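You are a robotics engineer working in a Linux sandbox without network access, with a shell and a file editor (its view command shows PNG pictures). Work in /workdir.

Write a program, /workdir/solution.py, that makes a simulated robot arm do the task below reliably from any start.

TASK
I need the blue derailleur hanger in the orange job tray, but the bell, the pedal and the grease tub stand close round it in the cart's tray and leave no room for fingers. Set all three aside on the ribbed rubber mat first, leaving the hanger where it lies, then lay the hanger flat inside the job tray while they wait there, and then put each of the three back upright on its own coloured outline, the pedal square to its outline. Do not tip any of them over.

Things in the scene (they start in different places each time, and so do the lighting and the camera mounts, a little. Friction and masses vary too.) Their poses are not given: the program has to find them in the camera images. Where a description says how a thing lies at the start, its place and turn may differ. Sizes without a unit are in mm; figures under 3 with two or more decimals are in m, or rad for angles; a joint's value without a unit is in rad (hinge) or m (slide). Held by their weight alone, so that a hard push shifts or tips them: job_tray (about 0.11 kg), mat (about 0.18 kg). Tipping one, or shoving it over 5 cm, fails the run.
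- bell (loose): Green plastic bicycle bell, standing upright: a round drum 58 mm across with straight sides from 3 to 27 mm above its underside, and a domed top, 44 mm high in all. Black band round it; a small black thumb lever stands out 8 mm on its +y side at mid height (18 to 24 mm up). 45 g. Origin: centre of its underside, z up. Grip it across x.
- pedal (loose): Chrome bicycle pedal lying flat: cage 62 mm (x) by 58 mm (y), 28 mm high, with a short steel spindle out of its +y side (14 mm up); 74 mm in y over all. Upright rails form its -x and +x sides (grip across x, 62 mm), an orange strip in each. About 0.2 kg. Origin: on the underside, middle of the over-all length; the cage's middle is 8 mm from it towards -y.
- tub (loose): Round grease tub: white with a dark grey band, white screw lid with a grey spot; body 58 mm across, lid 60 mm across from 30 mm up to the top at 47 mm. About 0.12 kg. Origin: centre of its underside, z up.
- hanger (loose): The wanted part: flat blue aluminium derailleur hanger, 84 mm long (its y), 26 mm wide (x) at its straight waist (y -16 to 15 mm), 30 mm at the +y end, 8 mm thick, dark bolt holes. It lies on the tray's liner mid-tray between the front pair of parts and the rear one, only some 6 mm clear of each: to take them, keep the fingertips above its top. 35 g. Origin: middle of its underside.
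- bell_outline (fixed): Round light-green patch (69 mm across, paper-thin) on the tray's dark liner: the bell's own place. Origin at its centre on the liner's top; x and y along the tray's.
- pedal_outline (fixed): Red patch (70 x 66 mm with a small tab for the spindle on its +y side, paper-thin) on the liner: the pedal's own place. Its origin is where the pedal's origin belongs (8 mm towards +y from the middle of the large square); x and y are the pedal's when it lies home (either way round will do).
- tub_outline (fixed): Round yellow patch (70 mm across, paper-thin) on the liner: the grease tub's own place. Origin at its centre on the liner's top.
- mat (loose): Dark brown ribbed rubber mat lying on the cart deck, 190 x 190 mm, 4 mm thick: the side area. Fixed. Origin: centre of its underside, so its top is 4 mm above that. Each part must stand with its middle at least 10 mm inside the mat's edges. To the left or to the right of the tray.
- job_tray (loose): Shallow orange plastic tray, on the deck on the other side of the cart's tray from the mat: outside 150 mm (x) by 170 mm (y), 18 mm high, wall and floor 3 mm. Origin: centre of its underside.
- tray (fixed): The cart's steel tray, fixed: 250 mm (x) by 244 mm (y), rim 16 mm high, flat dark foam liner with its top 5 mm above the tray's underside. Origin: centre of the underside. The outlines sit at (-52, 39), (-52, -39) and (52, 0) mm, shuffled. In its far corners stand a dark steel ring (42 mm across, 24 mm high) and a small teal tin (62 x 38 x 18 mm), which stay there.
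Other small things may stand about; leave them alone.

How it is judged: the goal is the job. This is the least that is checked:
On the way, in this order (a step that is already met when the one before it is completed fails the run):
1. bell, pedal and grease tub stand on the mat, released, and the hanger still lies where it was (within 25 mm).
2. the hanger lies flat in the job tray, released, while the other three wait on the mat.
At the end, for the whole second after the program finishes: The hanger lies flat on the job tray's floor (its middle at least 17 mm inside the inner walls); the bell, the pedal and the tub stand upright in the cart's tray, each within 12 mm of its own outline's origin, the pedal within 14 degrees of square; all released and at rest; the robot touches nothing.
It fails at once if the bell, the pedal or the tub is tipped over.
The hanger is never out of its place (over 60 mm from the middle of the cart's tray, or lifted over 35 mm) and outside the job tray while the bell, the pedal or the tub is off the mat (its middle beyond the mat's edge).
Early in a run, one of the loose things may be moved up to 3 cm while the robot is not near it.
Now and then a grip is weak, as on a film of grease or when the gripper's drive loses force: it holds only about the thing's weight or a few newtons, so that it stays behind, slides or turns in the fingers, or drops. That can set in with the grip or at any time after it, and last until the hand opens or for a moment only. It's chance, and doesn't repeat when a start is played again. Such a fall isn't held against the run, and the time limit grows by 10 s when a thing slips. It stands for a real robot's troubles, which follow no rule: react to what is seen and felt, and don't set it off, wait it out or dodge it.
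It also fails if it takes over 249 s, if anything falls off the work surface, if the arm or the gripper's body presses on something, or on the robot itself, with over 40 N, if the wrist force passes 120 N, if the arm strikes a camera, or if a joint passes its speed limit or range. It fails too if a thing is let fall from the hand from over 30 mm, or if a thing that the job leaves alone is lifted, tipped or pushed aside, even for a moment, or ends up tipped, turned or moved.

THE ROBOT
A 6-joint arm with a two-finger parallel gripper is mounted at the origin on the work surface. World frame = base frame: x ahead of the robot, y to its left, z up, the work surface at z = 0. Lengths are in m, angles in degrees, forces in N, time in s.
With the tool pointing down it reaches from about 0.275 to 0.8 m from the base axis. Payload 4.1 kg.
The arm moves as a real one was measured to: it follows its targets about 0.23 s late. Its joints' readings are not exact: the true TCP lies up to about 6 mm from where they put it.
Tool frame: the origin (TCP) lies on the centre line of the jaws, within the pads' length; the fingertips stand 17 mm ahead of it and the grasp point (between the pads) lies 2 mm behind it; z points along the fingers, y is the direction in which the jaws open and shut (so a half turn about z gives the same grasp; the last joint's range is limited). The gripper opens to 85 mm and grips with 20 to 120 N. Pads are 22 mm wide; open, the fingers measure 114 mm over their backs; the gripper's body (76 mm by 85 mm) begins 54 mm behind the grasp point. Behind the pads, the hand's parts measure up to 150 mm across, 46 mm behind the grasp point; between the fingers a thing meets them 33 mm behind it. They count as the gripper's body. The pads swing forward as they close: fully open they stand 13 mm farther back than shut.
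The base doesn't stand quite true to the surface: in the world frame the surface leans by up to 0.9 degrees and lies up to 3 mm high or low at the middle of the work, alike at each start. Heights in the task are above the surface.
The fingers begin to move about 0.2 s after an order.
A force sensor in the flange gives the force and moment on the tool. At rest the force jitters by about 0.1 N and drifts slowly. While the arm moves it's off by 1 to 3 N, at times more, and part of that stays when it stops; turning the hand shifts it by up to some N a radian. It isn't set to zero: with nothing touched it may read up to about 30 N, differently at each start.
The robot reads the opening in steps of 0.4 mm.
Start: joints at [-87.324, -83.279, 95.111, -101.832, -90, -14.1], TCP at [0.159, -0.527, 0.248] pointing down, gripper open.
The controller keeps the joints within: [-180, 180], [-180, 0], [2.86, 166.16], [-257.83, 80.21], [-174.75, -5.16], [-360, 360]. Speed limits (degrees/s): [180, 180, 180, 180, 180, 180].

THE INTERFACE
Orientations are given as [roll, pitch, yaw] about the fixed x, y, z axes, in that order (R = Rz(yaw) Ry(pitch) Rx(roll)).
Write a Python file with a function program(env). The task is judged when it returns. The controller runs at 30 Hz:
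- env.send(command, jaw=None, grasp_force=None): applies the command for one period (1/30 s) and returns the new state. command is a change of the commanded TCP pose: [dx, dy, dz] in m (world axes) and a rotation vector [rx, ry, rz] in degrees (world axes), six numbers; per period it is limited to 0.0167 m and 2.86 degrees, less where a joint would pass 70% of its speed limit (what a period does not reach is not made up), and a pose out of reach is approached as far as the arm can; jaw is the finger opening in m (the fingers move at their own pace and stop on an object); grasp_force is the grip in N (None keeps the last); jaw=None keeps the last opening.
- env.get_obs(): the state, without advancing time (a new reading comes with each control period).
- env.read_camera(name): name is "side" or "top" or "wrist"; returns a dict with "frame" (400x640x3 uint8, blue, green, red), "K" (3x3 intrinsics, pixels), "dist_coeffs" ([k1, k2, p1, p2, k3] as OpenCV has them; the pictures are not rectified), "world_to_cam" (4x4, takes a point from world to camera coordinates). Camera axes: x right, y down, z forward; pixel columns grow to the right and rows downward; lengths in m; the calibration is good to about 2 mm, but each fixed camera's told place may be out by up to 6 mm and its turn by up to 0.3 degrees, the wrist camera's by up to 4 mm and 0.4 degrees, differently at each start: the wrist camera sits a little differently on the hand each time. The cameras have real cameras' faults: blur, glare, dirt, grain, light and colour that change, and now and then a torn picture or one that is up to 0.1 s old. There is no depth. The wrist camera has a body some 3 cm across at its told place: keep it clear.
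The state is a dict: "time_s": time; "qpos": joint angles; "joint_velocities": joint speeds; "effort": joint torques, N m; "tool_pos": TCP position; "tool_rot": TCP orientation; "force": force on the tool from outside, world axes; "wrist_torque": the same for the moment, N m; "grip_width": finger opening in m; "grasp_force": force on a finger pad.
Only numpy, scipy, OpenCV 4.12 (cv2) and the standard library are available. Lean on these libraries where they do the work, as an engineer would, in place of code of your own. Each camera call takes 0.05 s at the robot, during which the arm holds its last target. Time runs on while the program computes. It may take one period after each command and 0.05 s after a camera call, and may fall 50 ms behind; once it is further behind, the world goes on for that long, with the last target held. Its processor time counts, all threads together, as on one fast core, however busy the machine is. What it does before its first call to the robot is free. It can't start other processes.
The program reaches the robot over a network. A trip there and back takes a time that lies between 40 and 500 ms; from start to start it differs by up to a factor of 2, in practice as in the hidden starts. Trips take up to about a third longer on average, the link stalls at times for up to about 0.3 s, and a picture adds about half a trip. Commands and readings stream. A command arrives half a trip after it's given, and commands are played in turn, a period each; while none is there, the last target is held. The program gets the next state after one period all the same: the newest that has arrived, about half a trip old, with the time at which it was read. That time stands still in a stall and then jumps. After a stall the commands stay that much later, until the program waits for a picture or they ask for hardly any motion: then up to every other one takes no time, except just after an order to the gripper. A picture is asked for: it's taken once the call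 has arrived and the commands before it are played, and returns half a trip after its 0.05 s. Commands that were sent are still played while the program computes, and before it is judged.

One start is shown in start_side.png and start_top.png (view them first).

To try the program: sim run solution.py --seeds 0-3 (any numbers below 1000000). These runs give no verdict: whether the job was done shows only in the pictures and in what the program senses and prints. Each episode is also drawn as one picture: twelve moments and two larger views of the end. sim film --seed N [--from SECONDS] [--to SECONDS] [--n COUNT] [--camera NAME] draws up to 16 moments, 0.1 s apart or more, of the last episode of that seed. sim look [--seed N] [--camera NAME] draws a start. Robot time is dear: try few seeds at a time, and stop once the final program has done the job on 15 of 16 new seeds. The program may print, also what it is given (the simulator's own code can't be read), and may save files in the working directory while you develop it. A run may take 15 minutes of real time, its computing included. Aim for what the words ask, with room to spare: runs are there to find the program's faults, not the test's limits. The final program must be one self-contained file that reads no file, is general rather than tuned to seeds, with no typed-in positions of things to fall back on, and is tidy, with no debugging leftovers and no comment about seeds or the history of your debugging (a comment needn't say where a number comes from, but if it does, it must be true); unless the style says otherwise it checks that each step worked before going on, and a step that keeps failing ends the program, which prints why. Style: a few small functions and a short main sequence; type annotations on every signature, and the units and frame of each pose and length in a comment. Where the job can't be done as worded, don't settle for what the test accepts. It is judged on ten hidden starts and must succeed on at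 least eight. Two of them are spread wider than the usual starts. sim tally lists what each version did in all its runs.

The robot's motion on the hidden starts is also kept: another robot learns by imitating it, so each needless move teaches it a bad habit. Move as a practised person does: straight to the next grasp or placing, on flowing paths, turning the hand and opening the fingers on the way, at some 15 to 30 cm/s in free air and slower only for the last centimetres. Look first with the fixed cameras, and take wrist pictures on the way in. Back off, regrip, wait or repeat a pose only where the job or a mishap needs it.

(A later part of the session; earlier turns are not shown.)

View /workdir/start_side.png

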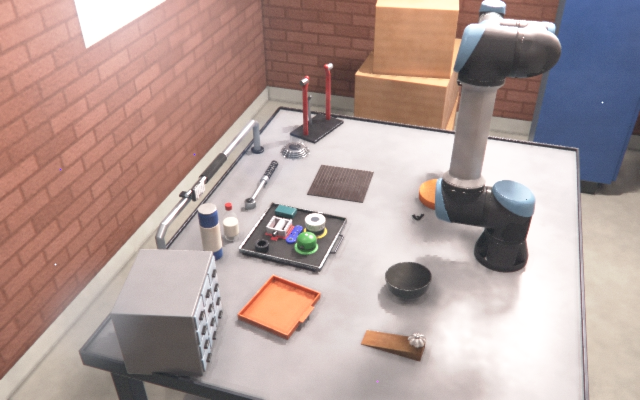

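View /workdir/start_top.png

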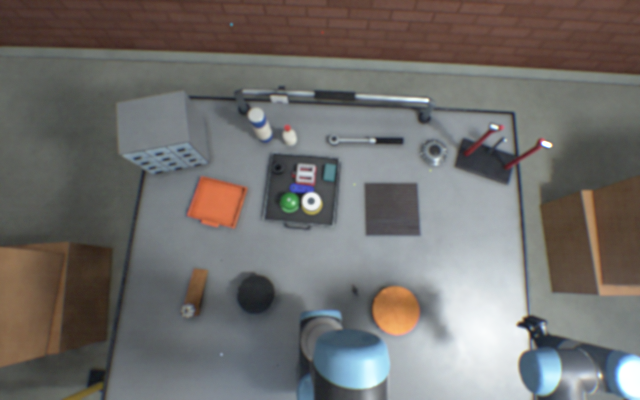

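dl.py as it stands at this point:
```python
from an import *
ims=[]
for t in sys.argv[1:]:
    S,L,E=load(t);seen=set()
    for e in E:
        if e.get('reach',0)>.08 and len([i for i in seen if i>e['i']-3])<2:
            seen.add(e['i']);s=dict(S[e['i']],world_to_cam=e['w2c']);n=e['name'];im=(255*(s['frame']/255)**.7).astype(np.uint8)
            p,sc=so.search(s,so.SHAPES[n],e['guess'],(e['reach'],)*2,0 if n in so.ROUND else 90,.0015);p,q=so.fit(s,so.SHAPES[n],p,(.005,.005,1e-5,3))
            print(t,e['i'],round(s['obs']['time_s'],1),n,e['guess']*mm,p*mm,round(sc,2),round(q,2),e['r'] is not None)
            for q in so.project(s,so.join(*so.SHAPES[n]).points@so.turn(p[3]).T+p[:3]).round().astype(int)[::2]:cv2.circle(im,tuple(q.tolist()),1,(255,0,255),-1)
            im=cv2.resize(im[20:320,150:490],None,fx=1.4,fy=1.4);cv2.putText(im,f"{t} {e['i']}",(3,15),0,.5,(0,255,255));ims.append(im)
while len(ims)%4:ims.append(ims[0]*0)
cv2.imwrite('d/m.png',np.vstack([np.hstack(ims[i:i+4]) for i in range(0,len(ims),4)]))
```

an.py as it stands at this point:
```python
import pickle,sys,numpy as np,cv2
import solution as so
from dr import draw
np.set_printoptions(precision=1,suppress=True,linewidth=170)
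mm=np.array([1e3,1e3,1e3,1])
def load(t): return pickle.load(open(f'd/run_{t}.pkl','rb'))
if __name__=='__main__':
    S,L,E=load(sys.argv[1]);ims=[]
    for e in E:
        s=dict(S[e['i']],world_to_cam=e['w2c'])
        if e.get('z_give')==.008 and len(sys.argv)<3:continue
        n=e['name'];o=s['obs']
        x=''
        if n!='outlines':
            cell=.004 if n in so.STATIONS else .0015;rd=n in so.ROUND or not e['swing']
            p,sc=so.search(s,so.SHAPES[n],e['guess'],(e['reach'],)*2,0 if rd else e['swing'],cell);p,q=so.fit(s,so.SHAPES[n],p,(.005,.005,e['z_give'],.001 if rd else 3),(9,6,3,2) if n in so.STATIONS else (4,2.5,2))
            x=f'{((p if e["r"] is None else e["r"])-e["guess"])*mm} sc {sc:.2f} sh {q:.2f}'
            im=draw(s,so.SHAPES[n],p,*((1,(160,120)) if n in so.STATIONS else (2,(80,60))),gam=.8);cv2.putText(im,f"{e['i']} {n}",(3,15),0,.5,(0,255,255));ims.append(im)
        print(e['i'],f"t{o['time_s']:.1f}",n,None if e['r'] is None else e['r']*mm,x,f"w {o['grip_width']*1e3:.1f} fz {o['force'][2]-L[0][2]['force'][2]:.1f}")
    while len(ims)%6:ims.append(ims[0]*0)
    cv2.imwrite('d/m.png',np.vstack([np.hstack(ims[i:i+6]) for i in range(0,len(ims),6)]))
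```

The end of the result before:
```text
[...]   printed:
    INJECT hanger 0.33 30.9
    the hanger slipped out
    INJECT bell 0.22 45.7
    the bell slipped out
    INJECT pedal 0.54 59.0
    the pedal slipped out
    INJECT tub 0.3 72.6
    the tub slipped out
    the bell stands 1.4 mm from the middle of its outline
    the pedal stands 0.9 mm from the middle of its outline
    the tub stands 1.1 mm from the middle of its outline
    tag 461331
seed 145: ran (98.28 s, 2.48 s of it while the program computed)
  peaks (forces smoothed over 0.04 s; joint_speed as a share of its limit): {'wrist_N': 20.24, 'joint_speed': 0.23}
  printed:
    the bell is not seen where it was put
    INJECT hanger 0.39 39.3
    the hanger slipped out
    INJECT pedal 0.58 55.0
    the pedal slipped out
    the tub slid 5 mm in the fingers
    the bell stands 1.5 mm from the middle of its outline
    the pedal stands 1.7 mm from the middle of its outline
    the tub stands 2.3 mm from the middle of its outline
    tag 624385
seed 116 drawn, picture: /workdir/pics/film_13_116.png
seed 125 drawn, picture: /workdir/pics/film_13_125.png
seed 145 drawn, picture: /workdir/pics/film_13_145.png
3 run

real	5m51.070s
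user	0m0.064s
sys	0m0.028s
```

```bash
cd /workdir; python3 dl.py 604382 461331 624385; cp d/m.png d/m2.png; python3 an.py 604382 | tail -22; echo;  python3 an.py 624385 x| head -32; cp d/m.png d/m3.png; python3 - <<'E'
from an import *
for t in ('604382','461331','624385'):
    S,L,E=load(t)
    F=np.array([o['force'] for c,j,o in L]);F-=np.median(F,0);N=np.linalg.norm(F,axis=1);T=np.array([o['time_s'] for c,j,o in L])
    print([(round(T[k],1).item(),F[k].round().tolist()) for k in range(5,len(F)-5) if N[k]>13 and N[k]==N[max(0,k-20):k+20].max()],[(round(s['obs']['time_s'],1),s['obs']['force'].round().tolist()) for s in S if np.linalg.norm(s['obs']['force']-L[0][2]['force'])>15])
E
```

View /workdir/d/m2.png

View /workdir/d/m3.png

```text
604382 17 36.8 hanger [474.9  -1.6   9.5   6.2] [475.4  30.3   9.5   5. ] 0.96 1.0 True
604382 23 51.4 bell [520.1 241.9   4.4   7.1] [514.2 310.6   4.4   7.1] 0.72 0.71 True
604382 30 65.8 pedal [416.5 223.6   9.5   7.4] [414.8 255.9   9.5   5.2] 0.81 0.64 True
604382 40 85.5 tub [397.2 374.2   8.3   7.1] [380.7 411.8   8.3   7.1] 0.95 0.94 True
461331 16 34.5 hanger [ 431.9 -236.9    1.2   -3.6] [ 443.5 -192.8    1.2    2.9] 0.95 0.64 True
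461331 22 49.2 bell [519.8  82.    0.8  -3.2] [506.5 113.4   0.8  -3.2] 0.87 0.85 True
461331 29 62.7 pedal [418.  -58.8   6.   -3.7] [417.2 -34.6   6.   -5.4] 0.85 0.88 True
461331 35 76.0 tub [420.3 109.2   0.8  -3.6] [434.1 149.8   0.8  -3.6] 0.95 0.64 True
624385 7 14.1 bell [ 575.8 -364.     3.7    1.3] [ 576.3 -363.3    3.7    1.3] 0.61 0.22 False
624385 8 15.4 bell [ 575.8 -364.     3.7    1.3] [ 576.1 -363.4    3.7    1.3] 0.62 0.28 False
624385 20 43.1 hanger [637.2 180.7   7.1  -3.7] [644.3 163.8   7.1  -5.7] 0.94 0.8 True
624385 27 59.3 pedal [701.8 -94.5  27.2   0.9] [ 690.2 -150.2   27.2   -3.2] 0.48 0.36 False
624385 28 60.7 pedal [701.8 -94.5  27.2   0.9] [ 689.8 -149.5   27.2   -8.2] 0.48 0.3 False
624385 30 64.3 pedal [701.8 -94.5  27.2   0.9] [ 690.2 -155.1   27.2    0.1] 0.7 0.49 True
624385 40 85.2 bell [ 576.  -363.5    2.5    1.3] [ 576.6 -362.8    2.5    1.3] 0.61 0.22 False
624385 41 86.4 bell [ 576.  -363.5    2.5    1.3] [ 576.2 -363.     2.5    1.3] 0.62 0.29 False
13 t26.8 mat [440.2 426.3   4.3   7.1] [ 0.2  1.1 -1.4 -0.4] sc 0.48 sh 0.66 w 56.5 fz -0.4
14 t28.5 bell [492.5 436.2   8.3   7.1] [ 0.7  3.5  0.  -0. ] sc 0.88 sh 0.60 w 84.9 fz 0.1
15 t31.1 outlines [483.9 111.5   4.5   6.2]  w 84.9 fz -0.3
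15 t31.1 hanger [484.1 113.3   9.5   6.2] [-0.1  1.3  0.   0.2] sc 0.97 sh 0.96 w 84.9 fz -0.3
17 t36.8 hanger [475.4  30.3   9.5   5. ] [ 0.5 31.8 -0.  -1.2] sc 0.96 sh 1.00 w 84.9 fz -0.2
19 t40.9 job_tray [ 452.  -220.4   10.4    1.6] [-2.2 -7.4  5.8  2.9] sc 0.63 sh 0.63 w 24.5 fz -0.7
20 t42.4 hanger [ 451.3 -226.7   13.4    1.4] [-0.7 -6.3 -0.  -0.3] sc 0.96 sh 0.46 w 50.2 fz 0.2
21 t46.2 bell [492.7 434.2   8.3   7.1] [ 0.2 -2.1  0.   0. ] sc 0.90 sh 0.93 w 84.9 fz -0.0
23 t51.4 bell [514.2 310.6   4.4   7.1] [-5.8 68.7 -0.  -0. ] sc 0.72 sh 0.69 w 84.9 fz -0.1
24 t52.8 bell [514.1 310.8   4.4   7.1] [-0.1  0.2  0.  -0. ] sc 0.90 sh 1.00 w 84.9 fz -0.2
27 t58.0 bell [535.2 116.6   9.5   6.2] [-0.4 -0.6 -0.  -0. ] sc 0.88 sh 0.85 w 84.9 fz 0.0
28 t60.4 pedal [395.7 364.8   8.3   7.4] [-0.1  0.8 -0.  -0.3] sc 0.88 sh 0.93 w 84.9 fz -0.1
30 t65.8 pedal [414.8 255.9   9.5   5.2] [-1.6 32.3 -0.  -2.2] sc 0.81 sh 0.64 w 84.9 fz 0.2
33 t71.3 pedal [436.   71.4   9.5   3.2] [-1.6 14.1 -0.  -3. ] sc 0.81 sh 0.58 w 84.9 fz 0.2
34 t72.7 pedal [436.2  73.2   9.5   2.2] [ 0.2  1.8 -0.  -1.1] sc 0.89 sh 0.91 w 84.9 fz -0.3
37 t77.4 pedal [436.5  56.9   9.5   6.4] [-1.  -0.4 -0.   0.2] sc 0.80 sh 0.48 w 84.9 fz 0.4
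38 t80.2 tub [382.8 468.5   8.3   7.1] [ 0.1  0.9  0.  -0. ] sc 0.96 sh 0.98 w 84.9 fz -0.2
40 t85.5 tub [380.7 411.8   8.3   7.1] [-16.5  37.6   0.   -0. ] sc 0.95 sh 0.94 w 84.9 fz 0.2
43 t91.2 tub [426.6 146.5   9.5   6.2] [-1.2  0.3 -0.   0. ] sc 0.92 sh 0.65 w 84.9 fz 0.4
44 t92.7 bell [535.4 116.1   9.5   6.2] [ 0.2 -0.5  0.  -0. ] sc 0.86 sh 0.96 w 84.9 fz -0.3
44 t92.7 pedal [437.4  59.7   9.5   5.6] [ 0.9  2.8 -0.  -0.8] sc 0.92 sh 0.94 w 84.9 fz -0.3
44 t92.7 tub [427.2 146.9   9.5   6.2] [ 0.6  0.4 -0.  -0. ] sc 0.91 sh 1.00 w 84.9 fz -0.3

2 t4.9 tray [657.4   2.7   3.7  -3.7] [ 2.4 -7.3  3.7 -1.3] sc 0.50 sh 0.61 w 84.9 fz -0.9
2 t4.9 bell [600.8 -24.3   9.4  -3.7] [-3.3  1.5 -0.  -0. ] sc 0.69 sh 0.72 w 84.9 fz -0.9
4 t9.4 bell [600.9 -23.5   8.4  -3.7] [ 0.   0.9 -1.6  0. ] sc 0.54 sh 0.12 w 56.5 fz -0.6
4 t9.4 bell None [-0.4 -1.   1.1  0. ] sc 0.54 sh 0.12 w 56.5 fz -0.6
4 t9.4 mat [ 626.7 -316.    -0.3    1.3] [-16.  -26.9  -4.8   2.6] sc 0.63 sh 0.75 w 56.5 fz -0.6
5 t11.4 bell None [ 0.1  1.5 -0.   0. ] sc 0.52 sh 0.10 w 84.9 fz -0.1
6 t12.9 bell None [0.4 0.9 0.  0. ] sc 0.60 sh 0.24 w 84.9 fz -1.1
7 t14.1 bell None [0.4 0.9 0.  0. ] sc 0.61 sh 0.21 w 84.9 fz -0.6
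8 t15.4 bell None [0.3 0.6 0.  0. ] sc 0.62 sh 0.28 w 84.9 fz -0.6
9 t16.8 bell [ 576.  -363.5    3.7    1.3] [0.3 0.5 0.  0. ] sc 0.80 sh 0.94 w 84.9 fz -0.7
10 t19.6 tub [608.3  53.9   9.4  -3.7] [ 1.   1.9 -0.  -0. ] sc 0.93 sh 0.93 w 84.9 fz -0.3
12 t24.1 tub [608.6  54.    8.5  -3.7] [ 0.1  0.  -1.4  0. ] sc 0.64 sh 0.60 w 58.9 fz -1.8
12 t24.1 tub [ 574.6 -262.5   42.3    1.3] [-0.1 -2.3  3.1  0. ] sc 0.62 sh 0.59 w 58.9 fz -1.8
12 t24.1 mat [ 627.1 -315.6   -0.     1.1] [ 0.4  0.5  0.3 -0.2] sc 0.66 sh 0.82 w 58.9 fz -1.8
13 t25.8 tub [ 573.9 -269.5    4.     1.1] [-0.3  0.3  0.   0. ] sc 0.64 sh 0.48 w 84.9 fz 0.0
14 t28.4 pedal [708.6  -1.7   9.4  -2.3] [-0.6 -2.5  0.   1.4] sc 0.89 sh 0.87 w 84.9 fz -0.4
16 t32.8 pedal [708.8  -2.3   9.6  -2.3] [ 0.  -0.5 -0.3  0. ] sc 0.81 sh 0.72 w 61.2 fz -2.9
16 t32.8 pedal [ 680.4 -310.4   39.2    1.1] [ 0.1 -0.  -0.9  0. ] sc 0.81 sh 0.73 w 61.2 fz -2.9
16 t32.8 mat [ 626.9 -316.5   -1.5    1.1] [-0.2 -0.9 -1.5 -0. ] sc 0.66 sh 0.51 w 61.2 fz -2.9
17 t34.5 pedal [ 680.1 -323.1    2.5    1.3] [1.1 0.4 0.  0.2] sc 0.86 sh 0.63 w 84.9 fz 0.0
18 t37.3 outlines [657.9  11.4   4.2  -3.5]  w 84.9 fz -0.4
18 t37.3 hanger [658.3   5.3   9.2  -3.7] [ 0.6 -5.6  0.  -0.1] sc 0.96 sh 0.95 w 84.9 fz -0.4
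20 t43.1 hanger [644.3 163.8   7.1  -5.7] [  7.2 -16.9  -0.   -2. ] sc 0.94 sh 0.80 w 84.9 fz -0.1
22 t47.3 hanger [644.9 166.4   0.8  -5.7] [ 0.5  2.6 -6.6 -0. ] sc 0.92 sh 0.57 w 24.9 fz -0.9
22 t47.3 hanger [619.8 320.2  34.  -12.1] [ 0.1  2.7 -6.6 -0. ] sc 0.91 sh 0.53 w 24.9 fz -0.9
22 t47.3 job_tray [622.3 324.7   7.  -10.4] [ 4.6 -1.2 -2.7  1.7] sc 0.57 sh 0.51 w 24.9 fz -0.9
23 t49.0 hanger [621.8 322.6  10.  -10.5] [-0.5 -2.1  0.  -0.1] sc 0.97 sh 0.97 w 50.2 fz -0.3
24 t52.9 pedal [ 679.9 -322.9    2.5    0.9] [-0.3  0.2  0.  -0.4] sc 0.89 sh 0.85 w 84.9 fz -0.5
27 t59.3 pedal None [-11.6 -55.8  -0.   -4.2] sc 0.48 sh 0.36 w 84.9 fz -0.6
28 t60.7 pedal None [-12.  -55.1   0.   -9.1] sc 0.48 sh 0.30 w 84.9 fz -0.4
29 t62.5 pedal None [-11.7 -52.8  -0.   -1.1] sc 0.55 sh 0.41 w 84.9 fz -0.4
30 t64.3 pedal [ 690.2 -155.1   27.2    0.1] [-11.6 -60.7  -0.   -0.8] sc 0.70 sh 0.49 w 84.9 fz -0.2
[(28.0, [-3.0, -2.0, 18.0]), (68.8, [-1.0, 17.0, -4.0]), (70.8, [-10.0, 2.0, 58.0])] []
[(59.1, [-4.0, -1.0, 14.0])] []
[] []
```

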